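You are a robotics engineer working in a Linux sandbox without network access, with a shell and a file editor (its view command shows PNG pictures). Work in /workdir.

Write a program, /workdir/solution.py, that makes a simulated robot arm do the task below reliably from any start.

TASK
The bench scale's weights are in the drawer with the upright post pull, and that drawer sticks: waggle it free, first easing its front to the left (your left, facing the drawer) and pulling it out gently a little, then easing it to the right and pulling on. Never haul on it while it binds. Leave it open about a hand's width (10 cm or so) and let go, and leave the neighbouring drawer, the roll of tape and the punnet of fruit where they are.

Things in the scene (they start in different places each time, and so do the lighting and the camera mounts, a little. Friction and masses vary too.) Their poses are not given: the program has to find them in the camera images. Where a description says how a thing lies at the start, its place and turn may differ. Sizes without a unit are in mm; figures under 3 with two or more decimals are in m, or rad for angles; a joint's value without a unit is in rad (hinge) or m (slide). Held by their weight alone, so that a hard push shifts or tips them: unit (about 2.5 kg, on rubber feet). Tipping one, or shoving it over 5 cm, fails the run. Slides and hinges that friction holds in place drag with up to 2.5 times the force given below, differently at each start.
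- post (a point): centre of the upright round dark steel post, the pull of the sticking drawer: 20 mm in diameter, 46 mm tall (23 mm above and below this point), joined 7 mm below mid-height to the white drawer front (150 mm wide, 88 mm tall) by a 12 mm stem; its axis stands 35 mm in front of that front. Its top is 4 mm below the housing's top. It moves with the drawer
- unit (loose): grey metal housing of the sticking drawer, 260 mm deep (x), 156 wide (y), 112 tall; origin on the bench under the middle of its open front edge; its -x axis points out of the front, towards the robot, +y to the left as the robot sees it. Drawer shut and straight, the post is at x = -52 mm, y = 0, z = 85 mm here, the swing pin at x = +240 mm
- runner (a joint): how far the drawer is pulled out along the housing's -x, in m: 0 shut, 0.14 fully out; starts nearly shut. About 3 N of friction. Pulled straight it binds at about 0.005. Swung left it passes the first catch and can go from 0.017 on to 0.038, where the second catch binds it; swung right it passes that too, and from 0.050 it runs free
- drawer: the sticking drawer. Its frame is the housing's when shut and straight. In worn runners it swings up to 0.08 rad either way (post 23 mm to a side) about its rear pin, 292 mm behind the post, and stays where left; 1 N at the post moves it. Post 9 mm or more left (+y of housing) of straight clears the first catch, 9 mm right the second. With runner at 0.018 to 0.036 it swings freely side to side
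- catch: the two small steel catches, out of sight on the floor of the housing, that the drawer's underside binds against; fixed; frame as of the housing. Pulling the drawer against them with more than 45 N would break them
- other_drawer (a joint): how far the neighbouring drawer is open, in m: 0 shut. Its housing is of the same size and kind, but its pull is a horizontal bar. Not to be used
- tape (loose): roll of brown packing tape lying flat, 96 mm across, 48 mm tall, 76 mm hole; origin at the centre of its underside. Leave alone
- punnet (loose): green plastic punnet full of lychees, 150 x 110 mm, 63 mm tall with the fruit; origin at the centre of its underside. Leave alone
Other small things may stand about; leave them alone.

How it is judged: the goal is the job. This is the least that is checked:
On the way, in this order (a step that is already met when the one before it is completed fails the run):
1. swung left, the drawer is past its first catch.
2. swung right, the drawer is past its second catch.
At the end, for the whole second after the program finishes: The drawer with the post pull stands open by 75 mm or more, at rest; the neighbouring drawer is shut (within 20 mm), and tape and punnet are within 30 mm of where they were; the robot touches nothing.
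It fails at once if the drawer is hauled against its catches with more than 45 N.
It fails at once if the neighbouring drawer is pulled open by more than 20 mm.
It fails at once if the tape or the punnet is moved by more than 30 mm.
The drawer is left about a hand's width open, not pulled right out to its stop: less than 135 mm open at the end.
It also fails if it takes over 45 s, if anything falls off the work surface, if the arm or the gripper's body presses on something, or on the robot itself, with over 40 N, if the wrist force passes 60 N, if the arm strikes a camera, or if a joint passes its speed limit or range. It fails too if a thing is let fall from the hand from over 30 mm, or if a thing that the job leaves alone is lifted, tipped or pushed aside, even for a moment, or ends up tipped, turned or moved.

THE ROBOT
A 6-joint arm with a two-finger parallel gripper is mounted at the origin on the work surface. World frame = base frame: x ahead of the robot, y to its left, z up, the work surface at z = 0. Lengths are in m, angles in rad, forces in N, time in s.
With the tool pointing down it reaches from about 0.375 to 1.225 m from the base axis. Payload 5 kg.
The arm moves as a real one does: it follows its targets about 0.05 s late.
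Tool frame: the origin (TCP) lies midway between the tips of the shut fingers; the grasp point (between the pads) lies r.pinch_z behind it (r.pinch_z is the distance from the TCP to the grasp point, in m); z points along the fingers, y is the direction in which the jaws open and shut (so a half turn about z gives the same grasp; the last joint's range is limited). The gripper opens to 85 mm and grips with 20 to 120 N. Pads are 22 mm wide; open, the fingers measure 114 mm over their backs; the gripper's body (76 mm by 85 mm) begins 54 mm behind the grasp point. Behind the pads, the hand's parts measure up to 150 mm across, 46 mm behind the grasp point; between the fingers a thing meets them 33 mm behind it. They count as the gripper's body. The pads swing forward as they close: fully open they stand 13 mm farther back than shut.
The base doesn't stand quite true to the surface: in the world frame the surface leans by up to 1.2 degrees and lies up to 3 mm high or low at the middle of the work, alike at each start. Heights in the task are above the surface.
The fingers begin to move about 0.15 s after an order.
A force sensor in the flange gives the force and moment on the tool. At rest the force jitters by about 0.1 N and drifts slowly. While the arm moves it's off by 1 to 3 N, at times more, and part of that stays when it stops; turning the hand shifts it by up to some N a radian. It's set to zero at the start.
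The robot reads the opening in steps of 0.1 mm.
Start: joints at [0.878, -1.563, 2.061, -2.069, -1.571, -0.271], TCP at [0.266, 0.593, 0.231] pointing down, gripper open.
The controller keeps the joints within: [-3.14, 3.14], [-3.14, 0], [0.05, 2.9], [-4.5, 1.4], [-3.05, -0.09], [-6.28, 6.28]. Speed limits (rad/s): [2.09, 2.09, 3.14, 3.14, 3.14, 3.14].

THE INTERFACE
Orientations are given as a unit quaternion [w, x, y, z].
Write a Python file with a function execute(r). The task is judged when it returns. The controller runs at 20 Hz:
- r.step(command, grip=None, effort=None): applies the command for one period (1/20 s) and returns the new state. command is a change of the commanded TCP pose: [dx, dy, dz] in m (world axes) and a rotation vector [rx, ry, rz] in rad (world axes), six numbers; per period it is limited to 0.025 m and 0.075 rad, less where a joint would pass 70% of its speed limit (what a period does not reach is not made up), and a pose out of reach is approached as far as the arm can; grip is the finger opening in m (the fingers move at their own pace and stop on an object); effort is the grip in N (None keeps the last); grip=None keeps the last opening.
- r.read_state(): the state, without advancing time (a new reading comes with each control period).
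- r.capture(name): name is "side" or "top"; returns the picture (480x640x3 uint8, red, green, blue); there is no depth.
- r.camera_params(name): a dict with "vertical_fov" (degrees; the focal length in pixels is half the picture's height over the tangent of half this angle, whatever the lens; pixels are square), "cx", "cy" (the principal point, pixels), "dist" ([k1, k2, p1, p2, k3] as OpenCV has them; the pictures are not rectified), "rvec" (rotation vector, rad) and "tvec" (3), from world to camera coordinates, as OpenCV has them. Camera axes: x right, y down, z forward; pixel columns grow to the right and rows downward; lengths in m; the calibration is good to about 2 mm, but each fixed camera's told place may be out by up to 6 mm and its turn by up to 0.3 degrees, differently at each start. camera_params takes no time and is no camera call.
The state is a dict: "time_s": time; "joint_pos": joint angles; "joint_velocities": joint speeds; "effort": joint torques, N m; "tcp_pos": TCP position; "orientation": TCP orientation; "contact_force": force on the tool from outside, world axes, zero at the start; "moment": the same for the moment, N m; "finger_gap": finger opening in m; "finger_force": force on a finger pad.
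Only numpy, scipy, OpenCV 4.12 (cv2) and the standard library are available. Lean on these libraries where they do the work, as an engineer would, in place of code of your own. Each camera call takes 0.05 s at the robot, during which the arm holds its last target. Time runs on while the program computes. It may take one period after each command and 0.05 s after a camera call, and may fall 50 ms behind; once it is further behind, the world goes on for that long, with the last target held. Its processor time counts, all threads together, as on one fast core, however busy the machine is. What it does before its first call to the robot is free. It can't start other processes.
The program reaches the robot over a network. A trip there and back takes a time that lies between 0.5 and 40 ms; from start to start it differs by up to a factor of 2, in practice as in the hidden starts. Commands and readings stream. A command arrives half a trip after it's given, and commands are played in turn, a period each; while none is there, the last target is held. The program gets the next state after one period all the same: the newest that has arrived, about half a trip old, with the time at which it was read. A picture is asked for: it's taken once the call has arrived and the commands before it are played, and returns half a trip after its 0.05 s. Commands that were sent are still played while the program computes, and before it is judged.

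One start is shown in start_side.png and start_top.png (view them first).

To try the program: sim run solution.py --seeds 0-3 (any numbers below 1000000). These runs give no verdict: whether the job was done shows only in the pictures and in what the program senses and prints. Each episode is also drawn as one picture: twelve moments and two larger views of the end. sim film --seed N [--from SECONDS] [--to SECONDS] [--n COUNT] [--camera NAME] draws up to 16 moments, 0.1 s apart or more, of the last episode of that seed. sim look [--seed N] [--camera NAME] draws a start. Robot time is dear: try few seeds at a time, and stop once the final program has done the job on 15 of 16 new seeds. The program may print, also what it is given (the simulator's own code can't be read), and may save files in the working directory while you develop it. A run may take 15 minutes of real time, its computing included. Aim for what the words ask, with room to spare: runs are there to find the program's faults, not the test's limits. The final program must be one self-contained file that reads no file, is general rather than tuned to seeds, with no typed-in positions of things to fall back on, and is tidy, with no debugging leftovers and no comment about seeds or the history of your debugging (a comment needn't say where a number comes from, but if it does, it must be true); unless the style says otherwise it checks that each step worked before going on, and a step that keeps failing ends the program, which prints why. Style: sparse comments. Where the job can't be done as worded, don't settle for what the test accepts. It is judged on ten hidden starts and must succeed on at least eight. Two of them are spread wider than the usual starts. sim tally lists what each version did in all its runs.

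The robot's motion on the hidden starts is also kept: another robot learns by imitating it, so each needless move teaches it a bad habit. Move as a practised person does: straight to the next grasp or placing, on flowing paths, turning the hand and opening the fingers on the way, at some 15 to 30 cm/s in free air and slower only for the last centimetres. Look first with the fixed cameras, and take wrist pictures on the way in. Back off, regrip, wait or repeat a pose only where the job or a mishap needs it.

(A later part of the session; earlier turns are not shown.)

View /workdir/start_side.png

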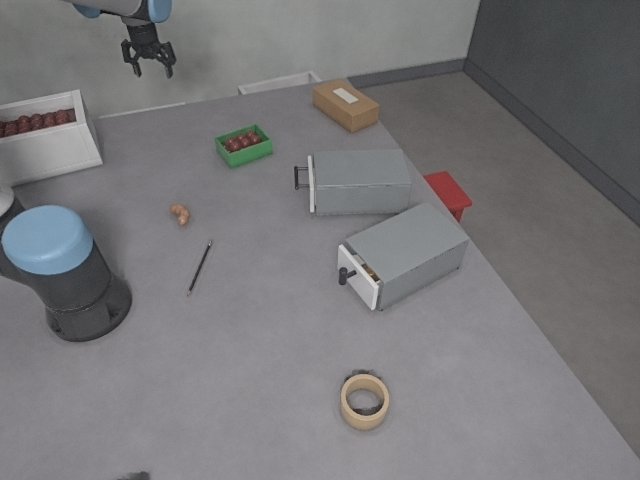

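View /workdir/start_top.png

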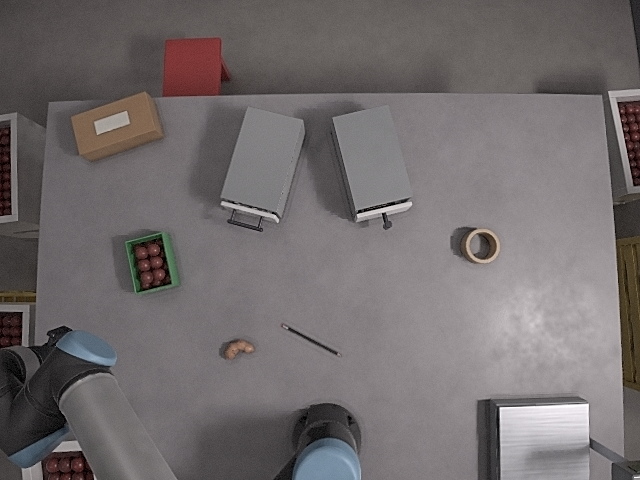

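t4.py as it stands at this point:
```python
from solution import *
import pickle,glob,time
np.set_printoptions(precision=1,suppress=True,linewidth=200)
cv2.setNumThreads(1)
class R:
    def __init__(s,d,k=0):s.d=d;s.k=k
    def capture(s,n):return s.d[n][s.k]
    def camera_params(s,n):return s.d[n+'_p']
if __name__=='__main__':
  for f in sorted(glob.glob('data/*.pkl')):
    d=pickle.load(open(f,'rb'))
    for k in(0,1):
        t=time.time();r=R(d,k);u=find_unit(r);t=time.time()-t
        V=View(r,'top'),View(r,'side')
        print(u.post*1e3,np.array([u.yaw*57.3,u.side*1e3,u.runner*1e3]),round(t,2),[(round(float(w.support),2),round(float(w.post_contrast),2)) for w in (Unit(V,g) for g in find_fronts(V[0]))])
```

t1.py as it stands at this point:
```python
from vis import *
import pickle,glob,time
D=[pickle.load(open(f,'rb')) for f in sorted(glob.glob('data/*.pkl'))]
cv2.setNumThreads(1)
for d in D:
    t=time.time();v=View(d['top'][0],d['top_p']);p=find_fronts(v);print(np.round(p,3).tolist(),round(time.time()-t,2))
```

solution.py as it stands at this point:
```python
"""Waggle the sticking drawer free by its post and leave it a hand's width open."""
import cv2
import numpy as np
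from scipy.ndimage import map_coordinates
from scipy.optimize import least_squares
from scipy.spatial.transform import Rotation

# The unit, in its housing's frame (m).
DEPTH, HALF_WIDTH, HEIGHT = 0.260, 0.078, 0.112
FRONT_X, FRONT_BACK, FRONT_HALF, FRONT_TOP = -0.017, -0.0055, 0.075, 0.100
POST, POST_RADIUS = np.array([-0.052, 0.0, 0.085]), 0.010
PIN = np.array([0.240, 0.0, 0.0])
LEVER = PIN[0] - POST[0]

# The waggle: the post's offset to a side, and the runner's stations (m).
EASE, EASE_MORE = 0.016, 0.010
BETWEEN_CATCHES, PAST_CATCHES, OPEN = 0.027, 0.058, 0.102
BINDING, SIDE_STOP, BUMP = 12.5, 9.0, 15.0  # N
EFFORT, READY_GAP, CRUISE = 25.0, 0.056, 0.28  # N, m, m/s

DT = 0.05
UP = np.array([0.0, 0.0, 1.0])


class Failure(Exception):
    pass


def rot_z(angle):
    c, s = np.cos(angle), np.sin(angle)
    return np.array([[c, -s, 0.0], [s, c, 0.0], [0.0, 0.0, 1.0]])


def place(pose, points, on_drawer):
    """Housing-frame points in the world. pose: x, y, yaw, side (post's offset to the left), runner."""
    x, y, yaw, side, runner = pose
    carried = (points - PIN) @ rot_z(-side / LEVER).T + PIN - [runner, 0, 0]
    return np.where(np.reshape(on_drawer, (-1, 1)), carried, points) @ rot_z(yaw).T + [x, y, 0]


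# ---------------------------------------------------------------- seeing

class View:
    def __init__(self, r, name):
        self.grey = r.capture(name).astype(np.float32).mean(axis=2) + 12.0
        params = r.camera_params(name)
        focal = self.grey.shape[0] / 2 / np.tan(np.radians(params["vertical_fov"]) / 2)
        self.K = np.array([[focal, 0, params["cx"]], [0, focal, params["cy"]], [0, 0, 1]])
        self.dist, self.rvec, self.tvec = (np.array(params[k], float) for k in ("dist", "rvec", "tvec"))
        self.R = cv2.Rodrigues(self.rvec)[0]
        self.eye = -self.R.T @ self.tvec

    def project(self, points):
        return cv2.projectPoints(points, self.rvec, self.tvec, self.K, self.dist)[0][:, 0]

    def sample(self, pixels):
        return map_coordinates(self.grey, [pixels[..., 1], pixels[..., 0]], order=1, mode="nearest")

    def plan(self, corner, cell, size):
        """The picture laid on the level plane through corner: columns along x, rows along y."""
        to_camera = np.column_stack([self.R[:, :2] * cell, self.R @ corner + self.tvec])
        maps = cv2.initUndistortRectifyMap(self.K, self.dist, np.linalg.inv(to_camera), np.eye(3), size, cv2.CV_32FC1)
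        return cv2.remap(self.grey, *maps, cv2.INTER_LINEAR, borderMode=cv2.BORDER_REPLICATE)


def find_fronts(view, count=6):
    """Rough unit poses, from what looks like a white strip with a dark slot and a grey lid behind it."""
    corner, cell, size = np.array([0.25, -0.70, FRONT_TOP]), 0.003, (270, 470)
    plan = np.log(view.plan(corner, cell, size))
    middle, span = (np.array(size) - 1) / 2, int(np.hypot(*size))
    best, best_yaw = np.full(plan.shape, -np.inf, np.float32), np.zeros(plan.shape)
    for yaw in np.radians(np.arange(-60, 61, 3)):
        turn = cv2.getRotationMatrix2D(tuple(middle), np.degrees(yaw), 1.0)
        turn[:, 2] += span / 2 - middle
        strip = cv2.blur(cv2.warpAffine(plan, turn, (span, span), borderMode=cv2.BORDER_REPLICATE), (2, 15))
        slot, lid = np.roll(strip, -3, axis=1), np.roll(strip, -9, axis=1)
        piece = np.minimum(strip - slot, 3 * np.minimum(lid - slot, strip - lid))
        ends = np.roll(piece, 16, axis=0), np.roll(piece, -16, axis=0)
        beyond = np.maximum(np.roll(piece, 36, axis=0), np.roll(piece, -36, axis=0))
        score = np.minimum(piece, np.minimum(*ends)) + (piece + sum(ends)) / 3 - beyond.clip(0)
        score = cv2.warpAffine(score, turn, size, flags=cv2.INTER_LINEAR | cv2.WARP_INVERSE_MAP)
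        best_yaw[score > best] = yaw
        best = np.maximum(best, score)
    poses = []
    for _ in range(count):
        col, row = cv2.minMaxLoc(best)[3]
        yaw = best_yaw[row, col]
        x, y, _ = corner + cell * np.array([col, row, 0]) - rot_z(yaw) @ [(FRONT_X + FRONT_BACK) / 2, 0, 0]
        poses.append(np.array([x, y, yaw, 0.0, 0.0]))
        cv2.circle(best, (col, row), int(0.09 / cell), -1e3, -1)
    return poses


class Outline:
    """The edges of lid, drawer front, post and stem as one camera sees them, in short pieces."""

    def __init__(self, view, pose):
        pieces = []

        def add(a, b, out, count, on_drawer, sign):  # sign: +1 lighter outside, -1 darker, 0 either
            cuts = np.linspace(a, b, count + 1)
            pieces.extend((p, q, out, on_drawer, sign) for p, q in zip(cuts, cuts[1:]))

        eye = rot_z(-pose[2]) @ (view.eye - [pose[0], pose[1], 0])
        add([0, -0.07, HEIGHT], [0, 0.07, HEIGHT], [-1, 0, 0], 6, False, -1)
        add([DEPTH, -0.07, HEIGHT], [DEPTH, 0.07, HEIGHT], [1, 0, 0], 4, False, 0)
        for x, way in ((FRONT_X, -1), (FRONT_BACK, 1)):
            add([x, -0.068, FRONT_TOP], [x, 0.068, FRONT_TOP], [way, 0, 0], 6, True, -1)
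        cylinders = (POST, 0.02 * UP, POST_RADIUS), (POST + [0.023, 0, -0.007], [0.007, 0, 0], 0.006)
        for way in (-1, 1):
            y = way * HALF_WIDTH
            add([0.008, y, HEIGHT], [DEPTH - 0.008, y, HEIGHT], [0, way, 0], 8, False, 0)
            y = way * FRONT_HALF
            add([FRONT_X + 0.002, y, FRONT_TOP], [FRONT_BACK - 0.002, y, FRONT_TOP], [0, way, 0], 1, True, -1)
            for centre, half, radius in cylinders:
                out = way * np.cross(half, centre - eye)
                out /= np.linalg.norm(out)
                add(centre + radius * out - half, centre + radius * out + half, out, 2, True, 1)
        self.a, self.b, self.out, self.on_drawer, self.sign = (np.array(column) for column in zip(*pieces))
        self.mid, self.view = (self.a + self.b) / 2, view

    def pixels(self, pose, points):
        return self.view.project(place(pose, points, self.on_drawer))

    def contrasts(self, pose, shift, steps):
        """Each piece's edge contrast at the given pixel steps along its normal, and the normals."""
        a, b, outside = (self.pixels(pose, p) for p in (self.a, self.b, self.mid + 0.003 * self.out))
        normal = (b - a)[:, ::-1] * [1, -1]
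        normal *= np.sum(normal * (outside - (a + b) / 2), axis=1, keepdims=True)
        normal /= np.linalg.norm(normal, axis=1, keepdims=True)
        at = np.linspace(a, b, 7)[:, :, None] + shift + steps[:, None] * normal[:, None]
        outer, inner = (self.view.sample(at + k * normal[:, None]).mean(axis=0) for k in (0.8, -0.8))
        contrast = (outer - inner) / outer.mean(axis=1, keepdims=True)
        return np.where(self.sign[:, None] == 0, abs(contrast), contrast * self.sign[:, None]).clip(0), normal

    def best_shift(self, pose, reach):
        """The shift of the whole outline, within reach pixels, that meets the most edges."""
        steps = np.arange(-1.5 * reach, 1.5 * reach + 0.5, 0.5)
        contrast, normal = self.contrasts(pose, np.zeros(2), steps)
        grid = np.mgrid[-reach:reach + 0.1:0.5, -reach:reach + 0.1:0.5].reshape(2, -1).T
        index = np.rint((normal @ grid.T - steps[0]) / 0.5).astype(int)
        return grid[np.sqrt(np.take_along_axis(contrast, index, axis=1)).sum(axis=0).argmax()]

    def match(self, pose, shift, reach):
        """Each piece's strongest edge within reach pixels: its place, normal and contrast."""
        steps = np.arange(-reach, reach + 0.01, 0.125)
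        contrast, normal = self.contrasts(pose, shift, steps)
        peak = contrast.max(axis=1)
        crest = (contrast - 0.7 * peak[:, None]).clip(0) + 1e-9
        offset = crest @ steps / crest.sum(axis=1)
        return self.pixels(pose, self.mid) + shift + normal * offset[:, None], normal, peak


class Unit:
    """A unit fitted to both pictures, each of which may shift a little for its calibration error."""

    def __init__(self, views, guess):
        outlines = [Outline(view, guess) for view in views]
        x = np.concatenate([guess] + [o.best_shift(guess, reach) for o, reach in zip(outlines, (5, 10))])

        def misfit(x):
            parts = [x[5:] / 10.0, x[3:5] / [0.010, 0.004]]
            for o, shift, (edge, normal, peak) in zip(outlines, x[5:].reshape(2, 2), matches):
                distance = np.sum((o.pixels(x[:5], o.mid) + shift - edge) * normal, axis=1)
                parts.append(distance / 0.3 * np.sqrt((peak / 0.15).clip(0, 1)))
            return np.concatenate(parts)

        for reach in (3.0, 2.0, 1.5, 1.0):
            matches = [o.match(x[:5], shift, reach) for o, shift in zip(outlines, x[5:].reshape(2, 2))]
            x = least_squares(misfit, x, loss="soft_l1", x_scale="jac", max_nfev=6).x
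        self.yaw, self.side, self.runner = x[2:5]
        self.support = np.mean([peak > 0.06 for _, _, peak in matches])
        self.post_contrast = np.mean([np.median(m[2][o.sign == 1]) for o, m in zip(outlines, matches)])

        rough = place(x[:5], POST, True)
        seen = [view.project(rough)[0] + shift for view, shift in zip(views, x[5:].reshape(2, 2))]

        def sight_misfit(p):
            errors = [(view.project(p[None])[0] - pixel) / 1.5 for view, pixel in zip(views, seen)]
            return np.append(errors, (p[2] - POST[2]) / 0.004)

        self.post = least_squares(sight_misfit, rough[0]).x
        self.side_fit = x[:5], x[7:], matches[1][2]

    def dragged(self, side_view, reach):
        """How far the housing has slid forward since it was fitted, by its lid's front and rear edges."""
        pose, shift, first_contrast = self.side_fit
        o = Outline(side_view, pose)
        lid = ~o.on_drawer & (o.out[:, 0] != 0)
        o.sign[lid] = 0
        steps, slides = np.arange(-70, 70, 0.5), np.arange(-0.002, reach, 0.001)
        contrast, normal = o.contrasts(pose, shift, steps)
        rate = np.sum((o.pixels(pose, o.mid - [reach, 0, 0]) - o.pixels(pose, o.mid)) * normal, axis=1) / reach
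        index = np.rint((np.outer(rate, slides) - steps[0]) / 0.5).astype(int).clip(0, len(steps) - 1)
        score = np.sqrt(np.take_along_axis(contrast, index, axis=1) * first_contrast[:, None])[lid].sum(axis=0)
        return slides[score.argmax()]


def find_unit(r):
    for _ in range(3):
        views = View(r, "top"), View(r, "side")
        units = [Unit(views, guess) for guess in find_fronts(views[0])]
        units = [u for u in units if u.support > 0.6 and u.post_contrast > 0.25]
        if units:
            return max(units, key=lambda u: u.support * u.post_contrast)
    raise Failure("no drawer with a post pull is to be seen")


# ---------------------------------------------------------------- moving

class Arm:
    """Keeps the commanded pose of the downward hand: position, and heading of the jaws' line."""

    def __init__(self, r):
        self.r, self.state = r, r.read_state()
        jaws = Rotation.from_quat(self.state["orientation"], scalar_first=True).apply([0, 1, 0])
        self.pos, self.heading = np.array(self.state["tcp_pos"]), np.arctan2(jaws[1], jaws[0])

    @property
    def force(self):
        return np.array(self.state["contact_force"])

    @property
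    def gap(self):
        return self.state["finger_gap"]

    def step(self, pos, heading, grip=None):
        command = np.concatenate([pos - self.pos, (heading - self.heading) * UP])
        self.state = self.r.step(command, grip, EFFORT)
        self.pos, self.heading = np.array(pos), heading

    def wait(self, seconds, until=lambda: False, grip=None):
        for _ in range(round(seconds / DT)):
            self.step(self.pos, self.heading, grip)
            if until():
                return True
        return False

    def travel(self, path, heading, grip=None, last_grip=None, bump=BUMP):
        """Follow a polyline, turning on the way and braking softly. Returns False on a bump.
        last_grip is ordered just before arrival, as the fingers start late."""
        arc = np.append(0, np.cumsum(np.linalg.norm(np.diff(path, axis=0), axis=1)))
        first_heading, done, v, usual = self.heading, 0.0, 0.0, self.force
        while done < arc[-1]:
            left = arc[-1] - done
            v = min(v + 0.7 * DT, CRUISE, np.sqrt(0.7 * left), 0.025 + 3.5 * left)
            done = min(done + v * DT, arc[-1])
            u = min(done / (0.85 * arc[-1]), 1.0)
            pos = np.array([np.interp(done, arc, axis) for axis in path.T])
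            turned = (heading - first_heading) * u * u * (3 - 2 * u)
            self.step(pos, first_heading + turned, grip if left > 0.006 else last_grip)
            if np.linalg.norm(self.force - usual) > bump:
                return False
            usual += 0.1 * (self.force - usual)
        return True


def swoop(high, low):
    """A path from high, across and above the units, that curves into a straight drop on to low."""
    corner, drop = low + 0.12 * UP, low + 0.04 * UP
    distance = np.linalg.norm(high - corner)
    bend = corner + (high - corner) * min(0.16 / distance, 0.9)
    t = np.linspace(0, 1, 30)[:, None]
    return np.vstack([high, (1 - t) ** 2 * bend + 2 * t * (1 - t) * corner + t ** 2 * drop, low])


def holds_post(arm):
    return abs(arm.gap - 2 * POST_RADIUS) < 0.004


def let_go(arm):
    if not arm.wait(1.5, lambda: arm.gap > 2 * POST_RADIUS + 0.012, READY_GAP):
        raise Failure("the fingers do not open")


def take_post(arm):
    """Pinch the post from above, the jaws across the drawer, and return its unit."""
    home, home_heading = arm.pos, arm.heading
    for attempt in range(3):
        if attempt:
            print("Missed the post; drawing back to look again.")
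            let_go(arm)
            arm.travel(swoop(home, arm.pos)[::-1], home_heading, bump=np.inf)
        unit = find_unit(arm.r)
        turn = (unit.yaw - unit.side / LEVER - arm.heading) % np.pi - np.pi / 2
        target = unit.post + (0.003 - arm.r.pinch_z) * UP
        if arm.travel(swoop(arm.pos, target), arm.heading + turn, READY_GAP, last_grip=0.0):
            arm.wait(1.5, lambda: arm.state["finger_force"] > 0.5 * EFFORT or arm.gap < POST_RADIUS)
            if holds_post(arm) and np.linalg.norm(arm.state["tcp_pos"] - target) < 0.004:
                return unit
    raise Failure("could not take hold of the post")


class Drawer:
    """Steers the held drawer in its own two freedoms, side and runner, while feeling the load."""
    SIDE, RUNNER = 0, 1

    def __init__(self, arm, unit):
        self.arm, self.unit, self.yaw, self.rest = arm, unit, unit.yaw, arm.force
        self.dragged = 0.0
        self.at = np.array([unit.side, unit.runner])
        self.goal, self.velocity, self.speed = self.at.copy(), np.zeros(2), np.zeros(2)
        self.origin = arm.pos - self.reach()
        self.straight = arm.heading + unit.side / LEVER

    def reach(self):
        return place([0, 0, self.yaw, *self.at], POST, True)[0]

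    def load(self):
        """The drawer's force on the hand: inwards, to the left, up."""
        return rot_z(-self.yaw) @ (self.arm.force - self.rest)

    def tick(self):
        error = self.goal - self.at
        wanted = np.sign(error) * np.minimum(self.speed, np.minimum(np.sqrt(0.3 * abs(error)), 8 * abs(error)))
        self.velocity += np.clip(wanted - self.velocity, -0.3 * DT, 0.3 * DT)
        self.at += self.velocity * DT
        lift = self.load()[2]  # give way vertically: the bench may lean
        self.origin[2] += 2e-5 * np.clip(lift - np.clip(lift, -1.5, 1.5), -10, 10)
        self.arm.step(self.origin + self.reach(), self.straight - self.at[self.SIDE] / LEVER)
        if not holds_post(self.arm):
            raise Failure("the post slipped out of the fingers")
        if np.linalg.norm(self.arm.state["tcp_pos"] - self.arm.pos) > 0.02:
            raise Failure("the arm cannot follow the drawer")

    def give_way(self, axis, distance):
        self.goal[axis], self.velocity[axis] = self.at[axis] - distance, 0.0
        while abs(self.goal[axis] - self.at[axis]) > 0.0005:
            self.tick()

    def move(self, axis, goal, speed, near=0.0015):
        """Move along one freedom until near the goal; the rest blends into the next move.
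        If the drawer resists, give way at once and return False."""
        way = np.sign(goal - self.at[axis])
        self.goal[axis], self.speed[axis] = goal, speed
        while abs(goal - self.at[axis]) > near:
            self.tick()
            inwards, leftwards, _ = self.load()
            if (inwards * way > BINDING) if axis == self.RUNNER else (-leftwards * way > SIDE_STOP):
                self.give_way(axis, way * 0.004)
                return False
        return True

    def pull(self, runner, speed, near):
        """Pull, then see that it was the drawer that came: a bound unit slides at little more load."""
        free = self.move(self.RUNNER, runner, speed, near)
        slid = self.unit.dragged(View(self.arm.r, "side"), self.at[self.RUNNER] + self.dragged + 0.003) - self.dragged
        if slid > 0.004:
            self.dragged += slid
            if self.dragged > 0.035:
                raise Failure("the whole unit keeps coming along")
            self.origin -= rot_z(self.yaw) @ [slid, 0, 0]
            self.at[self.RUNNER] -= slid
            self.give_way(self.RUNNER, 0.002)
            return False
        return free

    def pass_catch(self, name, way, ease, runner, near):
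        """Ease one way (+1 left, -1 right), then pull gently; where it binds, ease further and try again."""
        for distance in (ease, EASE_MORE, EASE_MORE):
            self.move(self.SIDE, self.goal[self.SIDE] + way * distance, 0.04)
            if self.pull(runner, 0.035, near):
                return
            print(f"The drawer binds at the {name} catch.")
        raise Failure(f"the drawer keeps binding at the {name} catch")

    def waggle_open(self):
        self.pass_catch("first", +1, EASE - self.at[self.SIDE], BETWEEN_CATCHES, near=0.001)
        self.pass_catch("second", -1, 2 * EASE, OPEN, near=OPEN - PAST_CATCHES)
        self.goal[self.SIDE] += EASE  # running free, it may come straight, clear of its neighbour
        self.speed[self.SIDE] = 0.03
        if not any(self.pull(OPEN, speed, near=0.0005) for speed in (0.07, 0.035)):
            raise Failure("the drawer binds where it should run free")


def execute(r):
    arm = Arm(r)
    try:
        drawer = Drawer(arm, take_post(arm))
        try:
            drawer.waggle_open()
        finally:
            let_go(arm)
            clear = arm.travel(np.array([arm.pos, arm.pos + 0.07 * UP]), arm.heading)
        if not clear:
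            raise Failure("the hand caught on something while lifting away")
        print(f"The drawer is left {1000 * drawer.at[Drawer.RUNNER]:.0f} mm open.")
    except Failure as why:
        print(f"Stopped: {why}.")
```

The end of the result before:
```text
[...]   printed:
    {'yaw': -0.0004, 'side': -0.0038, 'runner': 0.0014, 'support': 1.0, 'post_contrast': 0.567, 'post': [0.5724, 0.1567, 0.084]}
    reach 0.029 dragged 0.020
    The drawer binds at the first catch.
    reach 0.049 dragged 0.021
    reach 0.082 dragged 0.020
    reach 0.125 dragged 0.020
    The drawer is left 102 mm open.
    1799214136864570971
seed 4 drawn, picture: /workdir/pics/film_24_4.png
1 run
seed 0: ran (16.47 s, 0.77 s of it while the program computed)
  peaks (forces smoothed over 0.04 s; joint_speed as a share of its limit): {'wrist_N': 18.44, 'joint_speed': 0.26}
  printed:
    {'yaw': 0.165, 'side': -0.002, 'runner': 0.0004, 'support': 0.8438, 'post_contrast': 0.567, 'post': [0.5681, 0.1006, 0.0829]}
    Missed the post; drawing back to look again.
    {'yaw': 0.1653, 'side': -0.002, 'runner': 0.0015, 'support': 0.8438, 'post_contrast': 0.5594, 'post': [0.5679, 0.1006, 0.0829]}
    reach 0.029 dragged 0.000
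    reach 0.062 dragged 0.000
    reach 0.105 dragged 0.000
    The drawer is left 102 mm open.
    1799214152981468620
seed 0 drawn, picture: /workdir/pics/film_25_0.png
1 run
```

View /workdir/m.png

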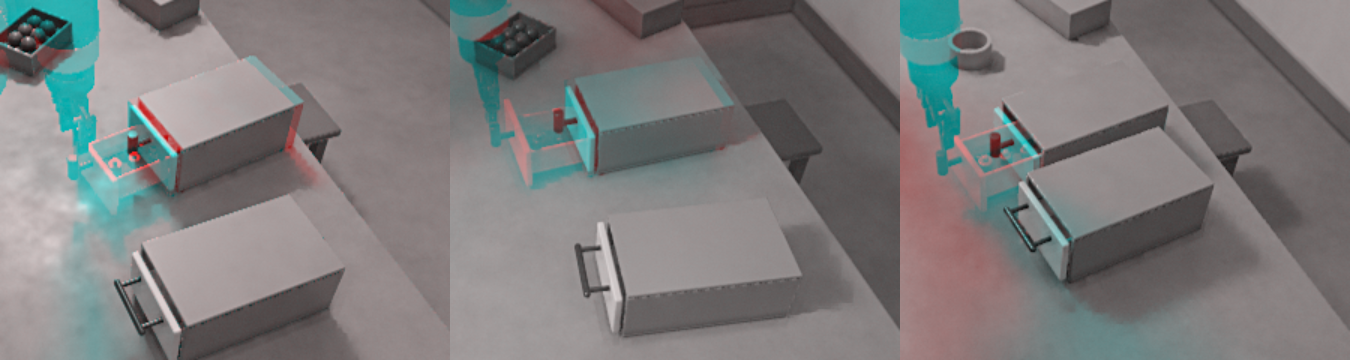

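```bash
cd /workdir; python3 - <<'E'
s=open('solution.py').read()
s=s.replace("        return slides[score.argmax()]","        score[slides < 0.003] *= 1.2  # in doubt, it stayed put\n        return slides[score.argmax()]")
open('solution.py','w').write(s)
E
cat > t5.py <<'E'
from t4 import *
rng=np.random.default_rng(0);seen=set();E=[]
for f in sorted(glob.glob('data/*.pkl')+glob.glob('old/*.pkl')):
    d=pickle.load(open(f,'rb'));k=tuple(d['top_p']['tvec'])
    if k in seen:continue
    seen.add(k);u0=find_unit(R(d))
    for i in range(6):
        e={}
        for n in('top','side'):
            p=dict(d[n+'_p']);v=rng.normal(size=3);p['tvec']=p['tvec']+v/np.linalg.norm(v)*.008;e[n+'_p']=p
            im=cv2.GaussianBlur(d[n][0].astype(float),(0,0),rng.uniform(.2,.7))*rng.uniform(.5,1.4)
            e[n]=[(im+rng.normal(0,3,im.shape)).clip(0,255).astype(np.uint8)]
        try:u=find_unit(R(e));E.append([*(u.post-u0.post)*1e3,(u.yaw-u0.yaw)*57.3,(u.side-u0.side)*1e3,(u.runner-u0.runner)*1e3,u.support*10,u.post_contrast*10])
        except Failure:print('fail',f,i)
E=np.array(E);print(len(E),E.min(0),E.max(0),sep='\n')
E
python3 t5.py; python3 -m pyflakes solution.py 2>&1|head; sed -n '/--- moving/,$p' solution.py
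```

```text
72
[-7.1 -8.1 -4.5 -0.1 -0.7 -0.2  7.6  2.7]
[ 7.9  8.   3.6  0.1  0.5  0.4 10.   6. ]
# ---------------------------------------------------------------- moving

class Arm:
    """Keeps the commanded pose of the downward hand: position, and heading of the jaws' line."""

    def __init__(self, r):
        self.r, self.state = r, r.read_state()
        jaws = Rotation.from_quat(self.state["orientation"], scalar_first=True).apply([0, 1, 0])
        self.pos, self.heading = np.array(self.state["tcp_pos"]), np.arctan2(jaws[1], jaws[0])

    @property
    def force(self):
        return np.array(self.state["contact_force"])

    @property
    def gap(self):
        return self.state["finger_gap"]

    def step(self, pos, heading, grip=None):
        command = np.concatenate([pos - self.pos, (heading - self.heading) * UP])
        self.state = self.r.step(command, grip, EFFORT)
        self.pos, self.heading = np.array(pos), heading

    def wait(self, seconds, until=lambda: False, grip=None):
        for _ in range(round(seconds / DT)):
            self.step(self.pos, self.heading, grip)
            if until():
                return True
        return False

    def travel(self, path, heading, grip=None, last_grip=None, bump=BUMP):
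        """Follow a polyline, turning on the way and braking softly. Returns False on a bump.
        last_grip is ordered just before arrival, as the fingers start late."""
        arc = np.append(0, np.cumsum(np.linalg.norm(np.diff(path, axis=0), axis=1)))
        first_heading, done, v, usual = self.heading, 0.0, 0.0, self.force
        while done < arc[-1]:
            left = arc[-1] - done
            v = min(v + 0.7 * DT, CRUISE, np.sqrt(0.7 * left), 0.025 + 3.5 * left)
            done = min(done + v * DT, arc[-1])
            u = min(done / (0.85 * arc[-1]), 1.0)
            pos = np.array([np.interp(done, arc, axis) for axis in path.T])
            turned = (heading - first_heading) * u * u * (3 - 2 * u)
            self.step(pos, first_heading + turned, grip if left > 0.006 else last_grip)
            if np.linalg.norm(self.force - usual) > bump:
                return False
            usual += 0.1 * (self.force - usual)
        return True


def swoop(high, low):
    """A path from high, across and above the units, that curves into a straight drop on to low."""
    corner, drop = low + 0.12 * UP, low + 0.04 * UP
    distance = np.linalg.norm(high - corner)
    bend = corner + (high - corner) * min(0.16 / distance, 0.9)
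    t = np.linspace(0, 1, 30)[:, None]
    return np.vstack([high, (1 - t) ** 2 * bend + 2 * t * (1 - t) * corner + t ** 2 * drop, low])


def holds_post(arm):
    return abs(arm.gap - 2 * POST_RADIUS) < 0.004


def let_go(arm):
    if not arm.wait(1.5, lambda: arm.gap > 2 * POST_RADIUS + 0.012, READY_GAP):
        raise Failure("the fingers do not open")


def take_post(arm):
    """Pinch the post from above, the jaws across the drawer, and return its unit."""
    home, home_heading = arm.pos, arm.heading
    for attempt in range(3):
        if attempt:
            print("Missed the post; drawing back to look again.")
            let_go(arm)
            arm.travel(swoop(home, arm.pos)[::-1], home_heading, bump=np.inf)
        unit = find_unit(arm.r)
        turn = (unit.yaw - unit.side / LEVER - arm.heading) % np.pi - np.pi / 2
        target = unit.post + (0.003 - arm.r.pinch_z) * UP
        if arm.travel(swoop(arm.pos, target), arm.heading + turn, READY_GAP, last_grip=0.0):
            arm.wait(1.5, lambda: arm.state["finger_force"] > 0.5 * EFFORT or arm.gap < POST_RADIUS)
            if holds_post(arm) and np.linalg.norm(arm.state["tcp_pos"] - target) < 0.004:
                return unit
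    raise Failure("could not take hold of the post")


class Drawer:
    """Steers the held drawer in its own two freedoms, side and runner, while feeling the load."""
    SIDE, RUNNER = 0, 1

    def __init__(self, arm, unit):
        self.arm, self.unit, self.yaw, self.rest = arm, unit, unit.yaw, arm.force
        self.dragged = 0.0
        self.at = np.array([unit.side, unit.runner])
        self.goal, self.velocity, self.speed = self.at.copy(), np.zeros(2), np.zeros(2)
        self.origin = arm.pos - self.reach()
        self.straight = arm.heading + unit.side / LEVER

    def reach(self):
        return place([0, 0, self.yaw, *self.at], POST, True)[0]

    def load(self):
        """The drawer's force on the hand: inwards, to the left, up."""
        return rot_z(-self.yaw) @ (self.arm.force - self.rest)

    def tick(self):
        error = self.goal - self.at
        wanted = np.sign(error) * np.minimum(self.speed, np.minimum(np.sqrt(0.3 * abs(error)), 8 * abs(error)))
        self.velocity += np.clip(wanted - self.velocity, -0.3 * DT, 0.3 * DT)
        self.at += self.velocity * DT
        lift = self.load()[2]  # give way vertically: the bench may lean
        self.origin[2] += 2e-5 * np.clip(lift - np.clip(lift, -1.5, 1.5), -10, 10)
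        self.arm.step(self.origin + self.reach(), self.straight - self.at[self.SIDE] / LEVER)
        if not holds_post(self.arm):
            raise Failure("the post slipped out of the fingers")
        if np.linalg.norm(self.arm.state["tcp_pos"] - self.arm.pos) > 0.02:
            raise Failure("the arm cannot follow the drawer")

    def give_way(self, axis, distance):
        self.goal[axis], self.velocity[axis] = self.at[axis] - distance, 0.0
        while abs(self.goal[axis] - self.at[axis]) > 0.0005:
            self.tick()

    def move(self, axis, goal, speed, near=0.0015):
        """Move along one freedom until near the goal; the rest blends into the next move.
        If the drawer resists, give way at once and return False."""
        way = np.sign(goal - self.at[axis])
        self.goal[axis], self.speed[axis] = goal, speed
        while abs(goal - self.at[axis]) > near:
            self.tick()
            inwards, leftwards, _ = self.load()
            if (inwards * way > BINDING) if axis == self.RUNNER else (-leftwards * way > SIDE_STOP):
                self.give_way(axis, way * 0.004)
                return False
        return True

    def pull(self, runner, speed, near):
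        """Pull, then see that it was the drawer that came: a bound unit slides at little more load."""
        free = self.move(self.RUNNER, runner, speed, near)
        slid = self.unit.dragged(View(self.arm.r, "side"), self.at[self.RUNNER] + self.dragged + 0.003) - self.dragged
        if slid > 0.004:
            self.dragged += slid
            if self.dragged > 0.035:
                raise Failure("the whole unit keeps coming along")
            self.origin -= rot_z(self.yaw) @ [slid, 0, 0]
            self.at[self.RUNNER] -= slid
            self.give_way(self.RUNNER, 0.002)
            return False
        return free

    def pass_catch(self, name, way, ease, runner, near):
        """Ease one way (+1 left, -1 right), then pull gently; where it binds, ease further and try again."""
        for distance in (ease, EASE_MORE, EASE_MORE):
            self.move(self.SIDE, self.goal[self.SIDE] + way * distance, 0.04)
            if self.pull(runner, 0.035, near):
                return
            print(f"The drawer binds at the {name} catch.")
        raise Failure(f"the drawer keeps binding at the {name} catch")

    def waggle_open(self):
        self.pass_catch("first", +1, EASE - self.at[self.SIDE], BETWEEN_CATCHES, near=0.001)
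        self.pass_catch("second", -1, 2 * EASE, OPEN, near=OPEN - PAST_CATCHES)
        self.goal[self.SIDE] += EASE  # running free, it may come straight, clear of its neighbour
        self.speed[self.SIDE] = 0.03
        if not any(self.pull(OPEN, speed, near=0.0005) for speed in (0.07, 0.035)):
            raise Failure("the drawer binds where it should run free")


def execute(r):
    arm = Arm(r)
    try:
        drawer = Drawer(arm, take_post(arm))
        try:
            drawer.waggle_open()
        finally:
            let_go(arm)
            clear = arm.travel(np.array([arm.pos, arm.pos + 0.07 * UP]), arm.heading)
        if not clear:
            raise Failure("the hand caught on something while lifting away")
        print(f"The drawer is left {1000 * drawer.at[Drawer.RUNNER]:.0f} mm open.")
    except Failure as why:
        print(f"Stopped: {why}.")
```

```bash
cd /workdir; python3 - <<'E'
s=open('solution.py').read()
def rep(a,b):
    global s
    assert a in s,a
    s=s.replace(a,b)
rep('''        command = np.concatenate([pos - self.pos, (heading - self.heading) * UP])
        self.state = self.r.step(command, grip, EFFORT)
        self.pos, self.heading = np.array(pos), heading
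''','''        turn = np.clip(heading - self.heading, -MAX_TURN, MAX_TURN)
        self.state = self.r.step(np.concatenate([pos - self.pos, turn * UP]), grip, EFFORT)
        self.pos, self.heading = np.array(pos), self.heading + turn
''')
rep("DT = 0.05\n","DT, MAX_TURN = 0.05, 0.07  # s and rad per period\n")
rep("post_contrast > 0.25","post_contrast > 0.2")
rep("until=lambda: False,","until,")
open('solution.py','w').write(s)
E
sim run solution.py --seeds 100-107 | grep -v printed: ; cat > mont.py <<'E'
import cv2,glob,sys,numpy as np
T=[]
for s in range(int(sys.argv[1]),int(sys.argv[2])+1):
    i=cv2.imread(glob.glob(f'pics/film_*_{s}.png')[0])
    T.append(np.hstack([cv2.resize(i[:225,:300],(600,450),interpolation=cv2.INTER_CUBIC)[60:,200:520],i[675:,600:][60:,200:520],i[675:,:600][30:420,100:500]]))
cv2.imwrite('m.png',np.vstack([np.hstack(T[k:k+2]) for k in range(0,len(T),2)]))
E
python3 mont.py 100 107
```

View /workdir/m.png

```text
seed 100: ran (10.17 s, 0.44 s of it while the program computed)
  peaks (forces smoothed over 0.04 s; joint_speed as a share of its limit): {'wrist_N': 9.63, 'joint_speed': 0.54}
    The drawer is left 102 mm open.
seed 101: ran (11.33 s, 0.42 s of it while the program computed)
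  peaks (forces smoothed over 0.04 s; joint_speed as a share of its limit): {'wrist_N': 4.66, 'joint_speed': 0.28}
    The drawer is left 102 mm open.
seed 102: ran (10.22 s, 0.4 s of it while the program computed)
  peaks (forces smoothed over 0.04 s; joint_speed as a share of its limit): {'wrist_N': 5.29, 'joint_speed': 0.25}
    The drawer is left 102 mm open.
seed 103: ran (11.44 s, 0.42 s of it while the program computed)
  peaks (forces smoothed over 0.04 s; joint_speed as a share of its limit): {'wrist_N': 7.74, 'joint_speed': 0.3}
    The drawer is left 102 mm open.
seed 104: ran (9.68 s, 0.42 s of it while the program computed)
  peaks (forces smoothed over 0.04 s; joint_speed as a share of its limit): {'wrist_N': 4.34, 'joint_speed': 0.23}
    The drawer is left 102 mm open.
seed 105: ran (10.05 s, 0.44 s of it while the program computed)
  peaks (forces smoothed over 0.04 s; joint_speed as a share of its limit): {'wrist_N': 6.3, 'joint_speed': 0.24}
    The drawer is left 102 mm open.
seed 106: ran (11.41 s, 0.46 s of it while the program computed)
  peaks (forces smoothed over 0.04 s; joint_speed as a share of its limit): {'wrist_N': 7.33, 'joint_speed': 0.43}
    The drawer is left 102 mm open.
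seed 107: ran (10.37 s, 0.46 s of it while the program computed)
  peaks (forces smoothed over 0.04 s; joint_speed as a share of its limit): {'wrist_N': 4.41, 'joint_speed': 0.25}
    The drawer is left 102 mm open.
seed 100 drawn, picture: /workdir/pics/film_33_100.png
seed 101 drawn, picture: /workdir/pics/film_33_101.png
seed 102 drawn, picture: /workdir/pics/film_33_102.png
seed 103 drawn, picture: /workdir/pics/film_33_103.png
seed 104 drawn, picture: /workdir/pics/film_33_104.png
seed 105 drawn, picture: /workdir/pics/film_33_105.png
seed 106 drawn, picture: /workdir/pics/film_33_106.png
seed 107 drawn, picture: /workdir/pics/film_33_107.png
8 run
```

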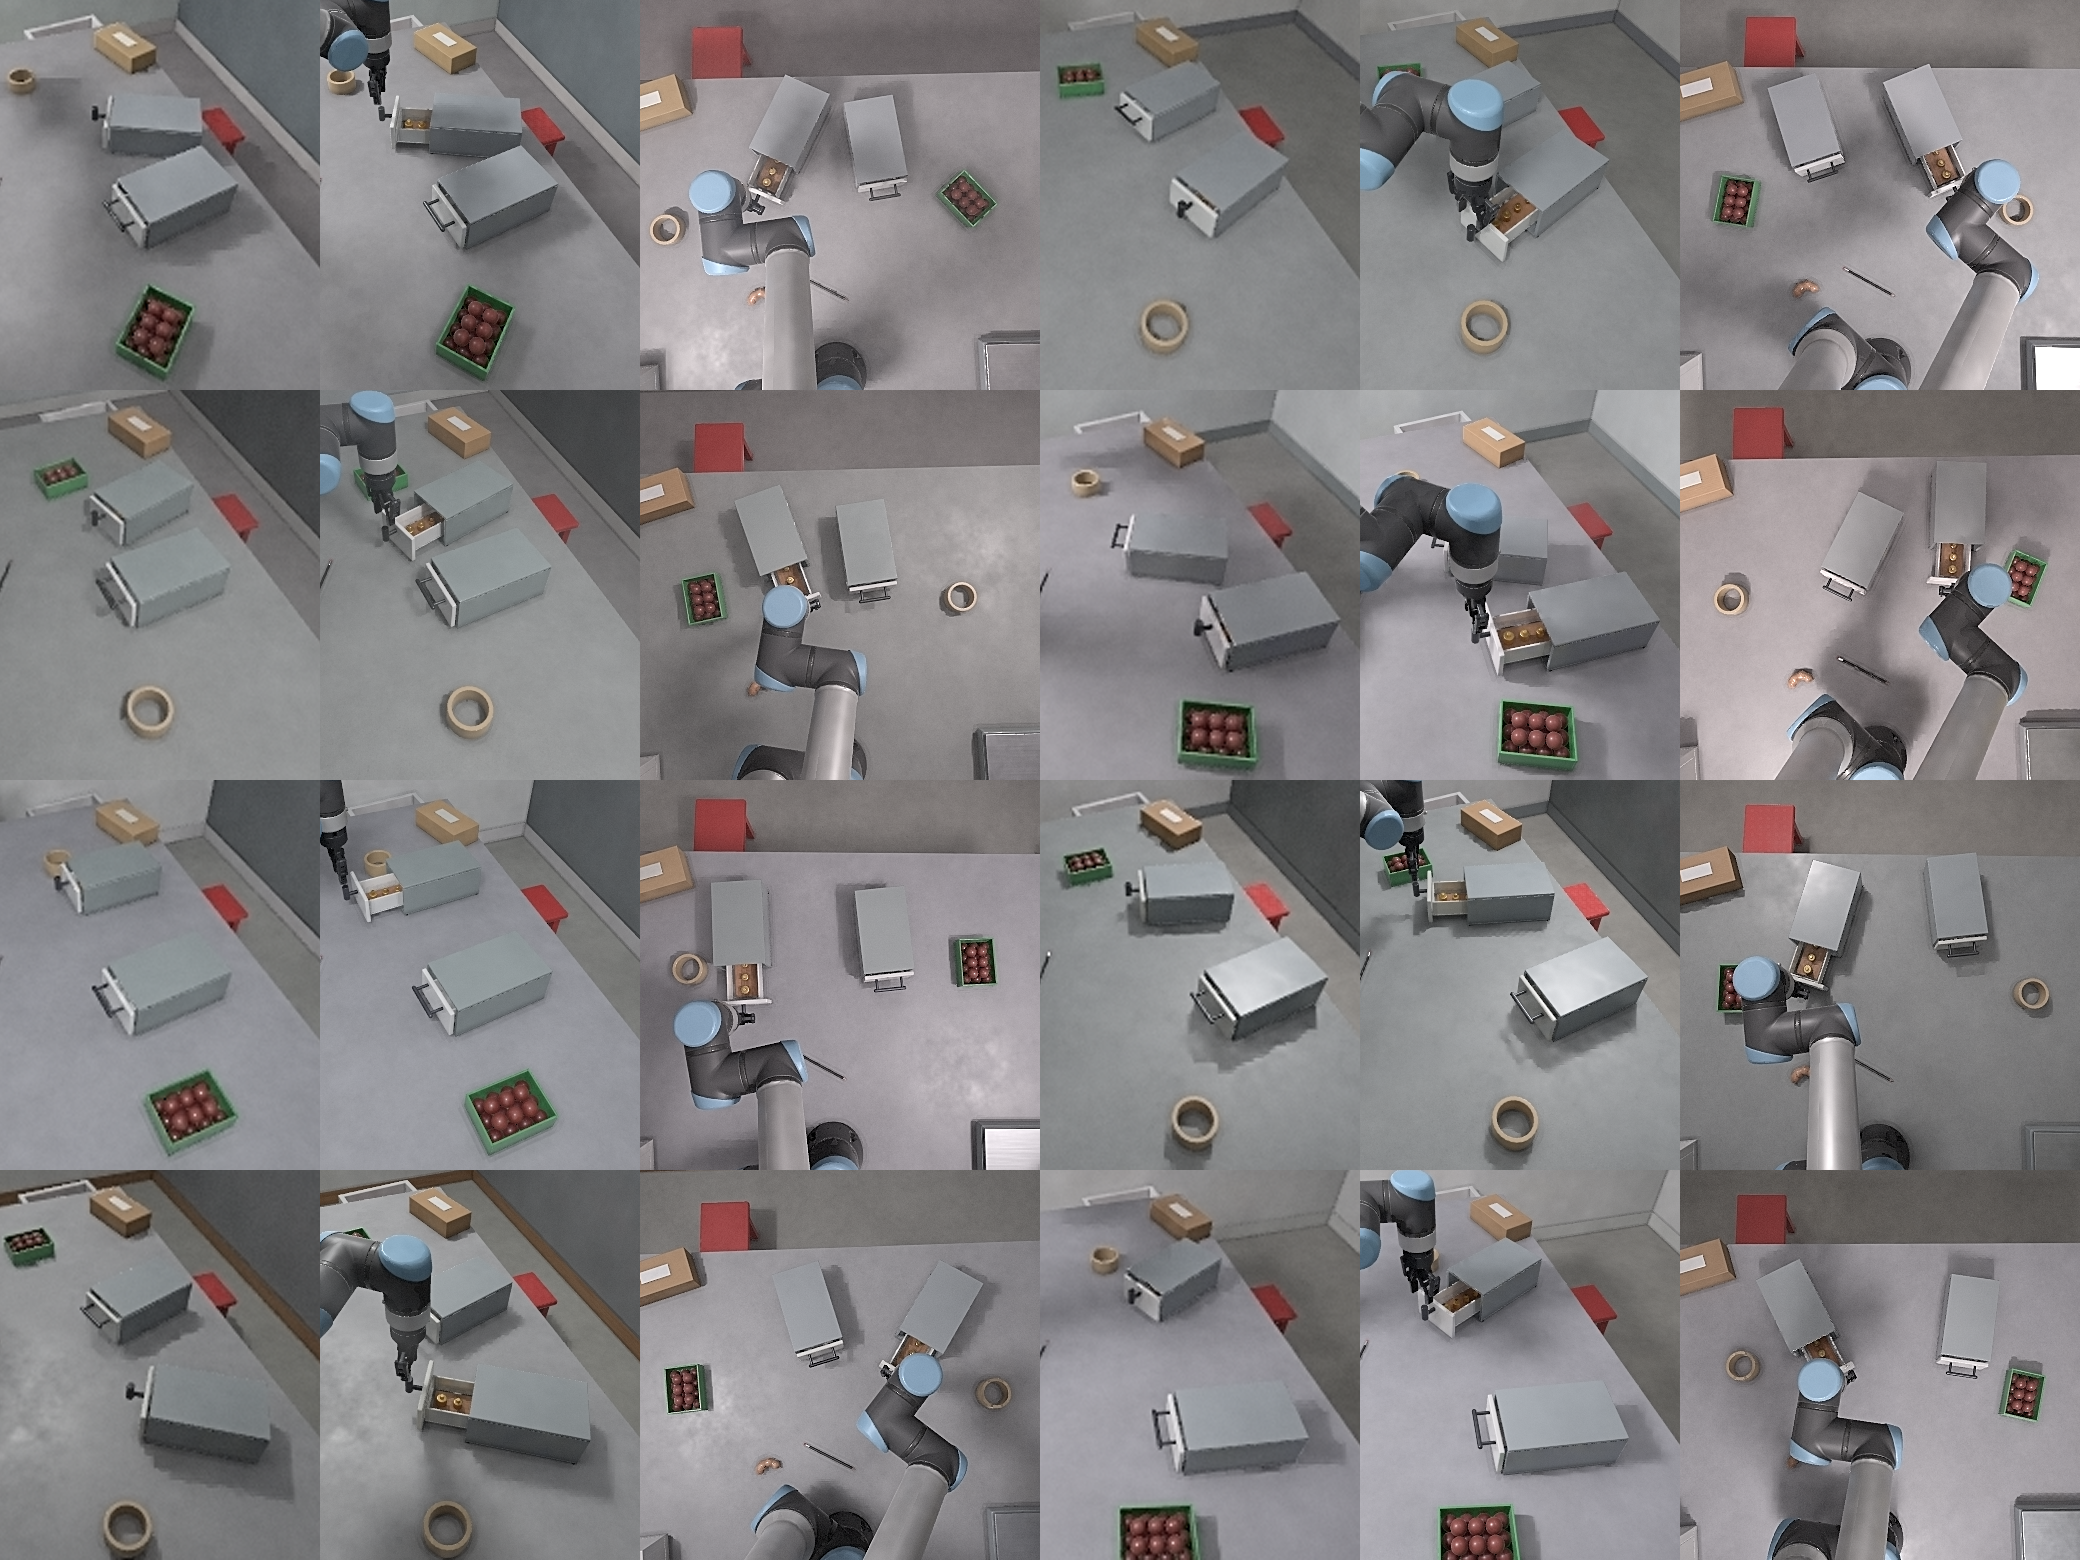

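```bash
cd /workdir; sim run solution.py --seeds 108-115 | grep -v -e printed: -e drawn; python3 mont.py 108 115; sim tally
```

View /workdir/m.png

```text
seed 108: ran (9.89 s, 0.42 s of it while the program computed)
  peaks (forces smoothed over 0.04 s; joint_speed as a share of its limit): {'wrist_N': 5.63, 'joint_speed': 0.22}
    The drawer is left 102 mm open.
seed 109: ran (11.17 s, 0.44 s of it while the program computed)
  peaks (forces smoothed over 0.04 s; joint_speed as a share of its limit): {'wrist_N': 7.35, 'joint_speed': 0.3}
    The drawer is left 102 mm open.
seed 110: ran (11.27 s, 0.45 s of it while the program computed)
  peaks (forces smoothed over 0.04 s; joint_speed as a share of its limit): {'wrist_N': 5.27, 'joint_speed': 0.28}
    The drawer is left 102 mm open.
seed 111: ran (10.14 s, 0.44 s of it while the program computed)
  peaks (forces smoothed over 0.04 s; joint_speed as a share of its limit): {'wrist_N': 5.24, 'joint_speed': 0.24}
    The drawer is left 102 mm open.
seed 112: ran (9.87 s, 0.44 s of it while the program computed)
  peaks (forces smoothed over 0.04 s; joint_speed as a share of its limit): {'wrist_N': 6.44, 'joint_speed': 0.24}
    The drawer is left 102 mm open.
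seed 113: ran (10.34 s, 0.44 s of it while the program computed)
  peaks (forces smoothed over 0.04 s; joint_speed as a share of its limit): {'wrist_N': 4.79, 'joint_speed': 0.3}
    The drawer is left 102 mm open.
seed 114: ran (11.37 s, 0.45 s of it while the program computed)
  peaks (forces smoothed over 0.04 s; joint_speed as a share of its limit): {'wrist_N': 6.92, 'joint_speed': 0.44}
    The drawer is left 102 mm open.
seed 115: ran (10.71 s, 0.42 s of it while the program computed)
  peaks (forces smoothed over 0.04 s; joint_speed as a share of its limit): {'wrist_N': 5.46, 'joint_speed': 0.32}
    The drawer is left 102 mm open.
8 run
versions 1-2: 9 runs
version 3, dev.py: 3 runs, on seeds 5-7; peak wrist force 7 N, highest fall 0 mm, largest shift of a thing to be left alone 0 mm
version 4, dev.py: 1 runs, on seeds 2; peak wrist force 7 N, highest fall 0 mm, largest shift of a thing to be left alone 0 mm
version 5, dev.py: 1 runs, on seeds 2; peak wrist force 10 N, highest fall 0 mm, largest shift of a thing to be left alone 0 mm
version 6, dev.py: 1 runs, on seeds 1; peak wrist force 11 N, highest fall 0 mm, largest shift of a thing to be left alone 0 mm
version 7, dev.py: 1 runs, on seeds 3; peak wrist force 6 N, highest fall 0 mm, largest shift of a thing to be left alone 0 mm
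version 8, dev.py: 1 runs, on seeds 2; peak wrist force 8 N, highest fall 0 mm, largest shift of a thing to be left alone 0 mm
version 9, dev.py: 1 runs, on seeds 1; peak wrist force 9 N, highest fall 0 mm, largest shift of a thing to be left alone 0 mm
version 10, dev.py: 4 runs, on seeds 8-11; peak wrist force 7 N, highest fall 0 mm, largest shift of a thing to be left alone 0 mm
version 11, dev.py: 1 runs, on seeds 2; peak wrist force 8 N, highest fall 0 mm, largest shift of a thing to be left alone 0 mm
version 12, dev.py: 1 runs, on seeds 4; peak wrist force 10 N, highest fall 0 mm, largest shift of a thing to be left alone 0 mm
version 13, dev.py: 1 runs, on seeds 0; peak wrist force 18 N, highest fall 0 mm, largest shift of a thing to be left alone 0 mm
version 14, solution.py as it stands: 16 runs, on seeds 100-115; peak wrist force 10 N, highest fall 0 mm, largest shift of a thing to be left alone 0 mm
```

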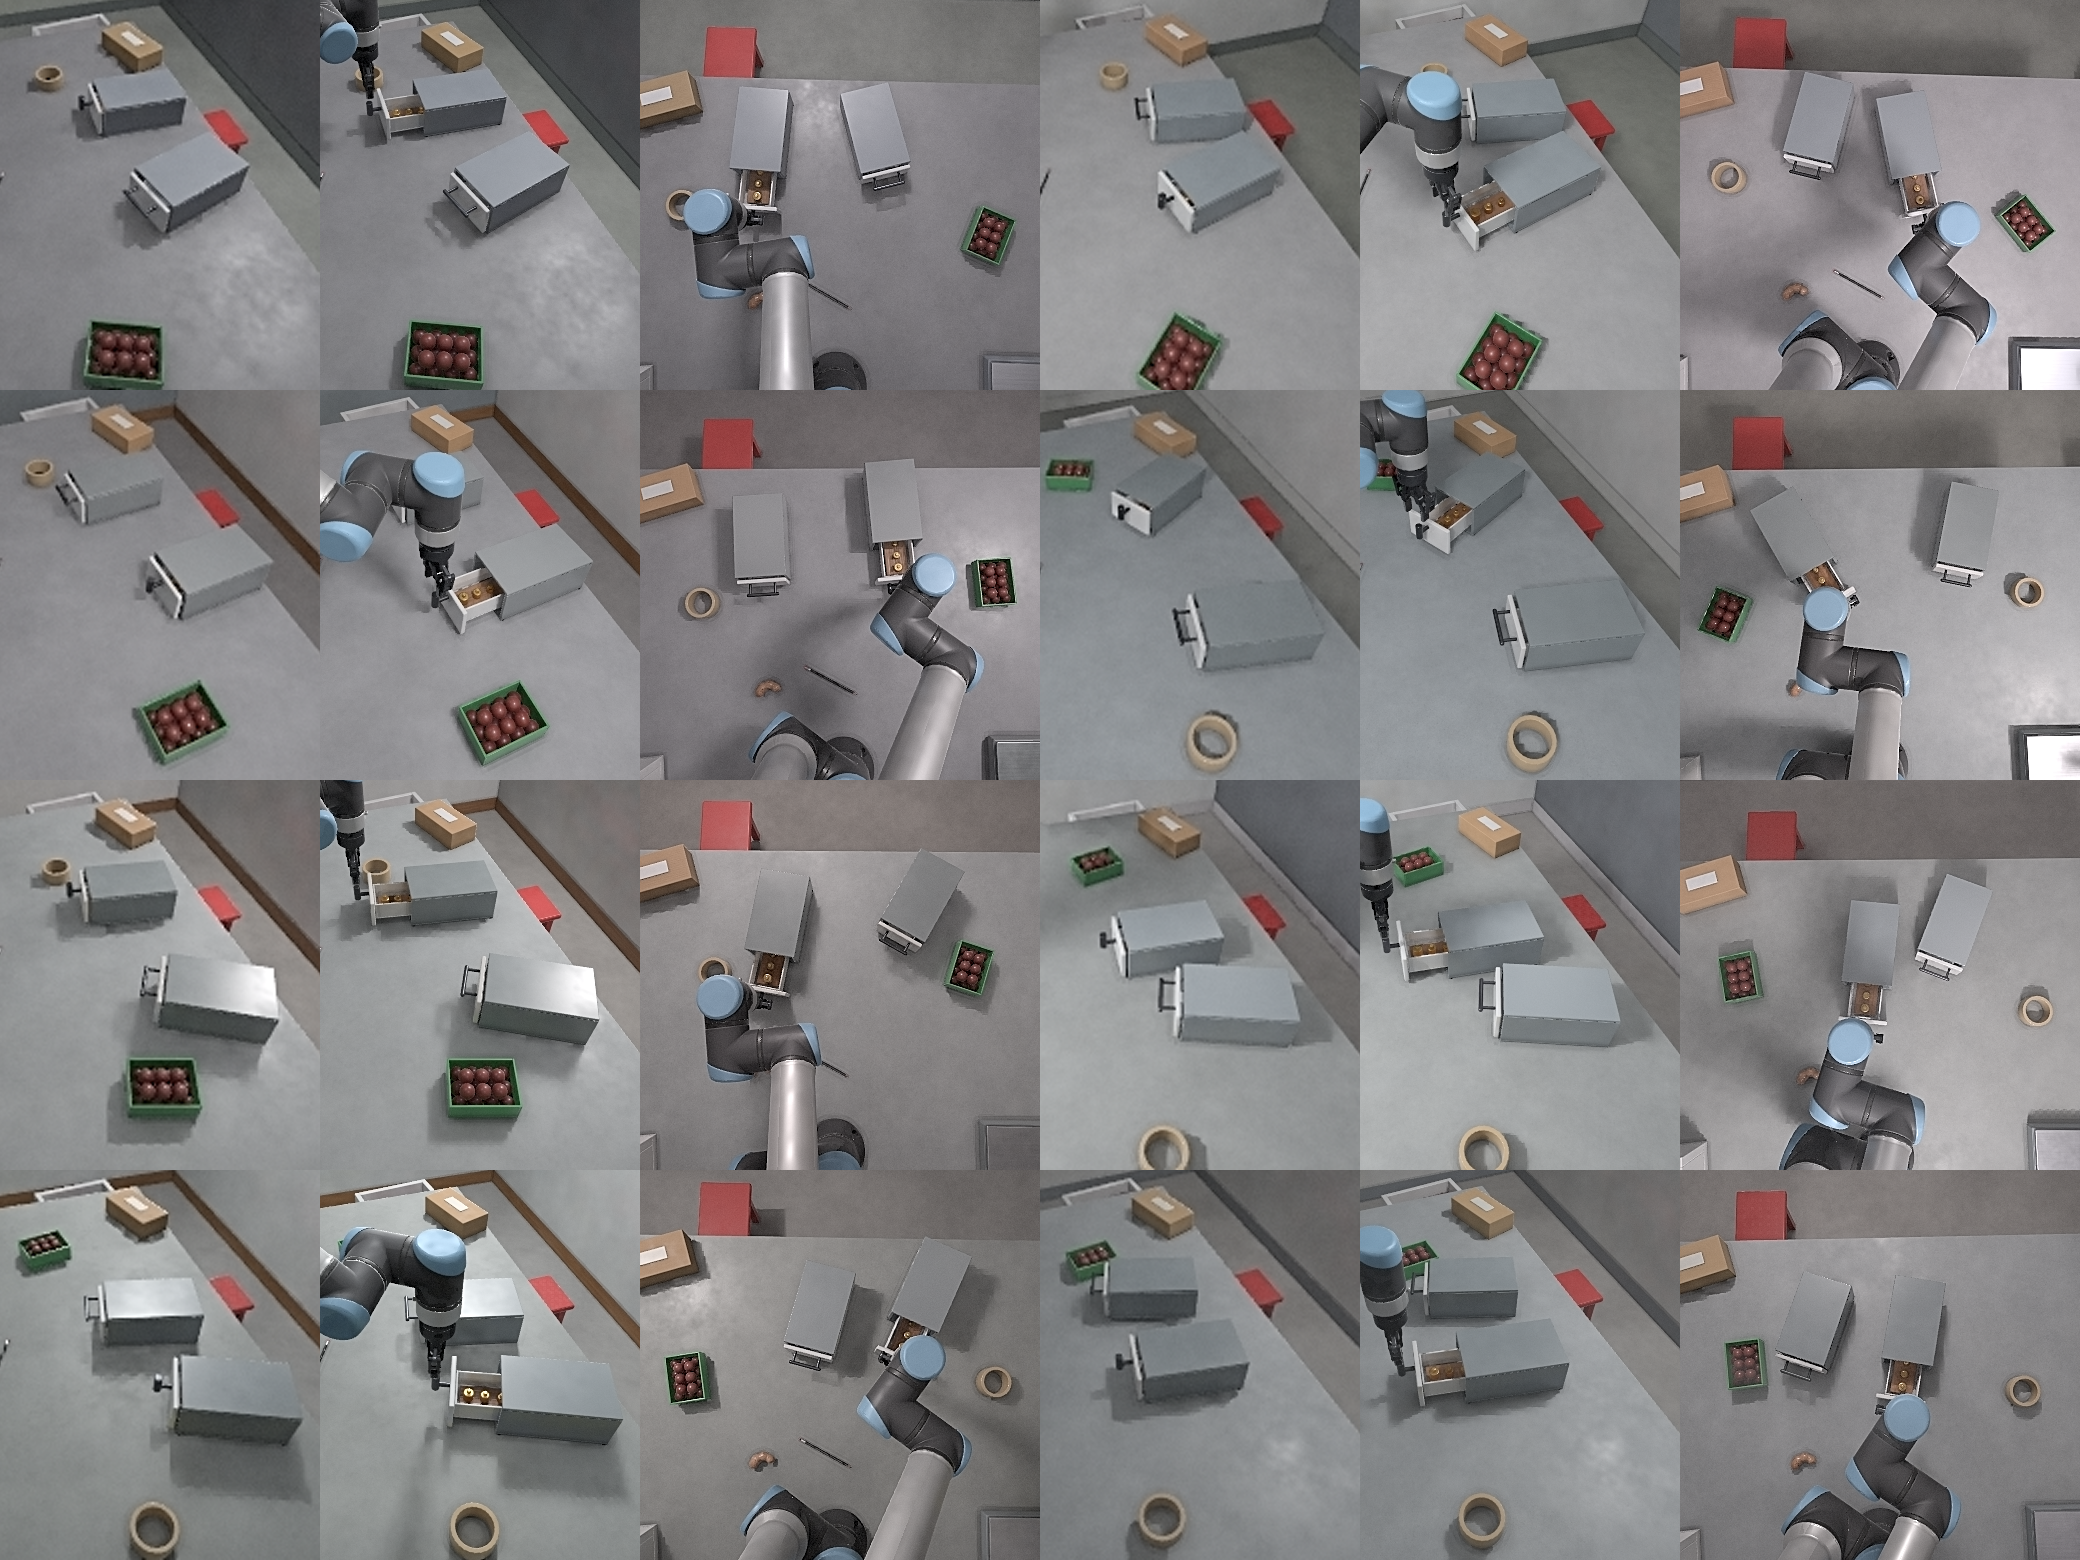

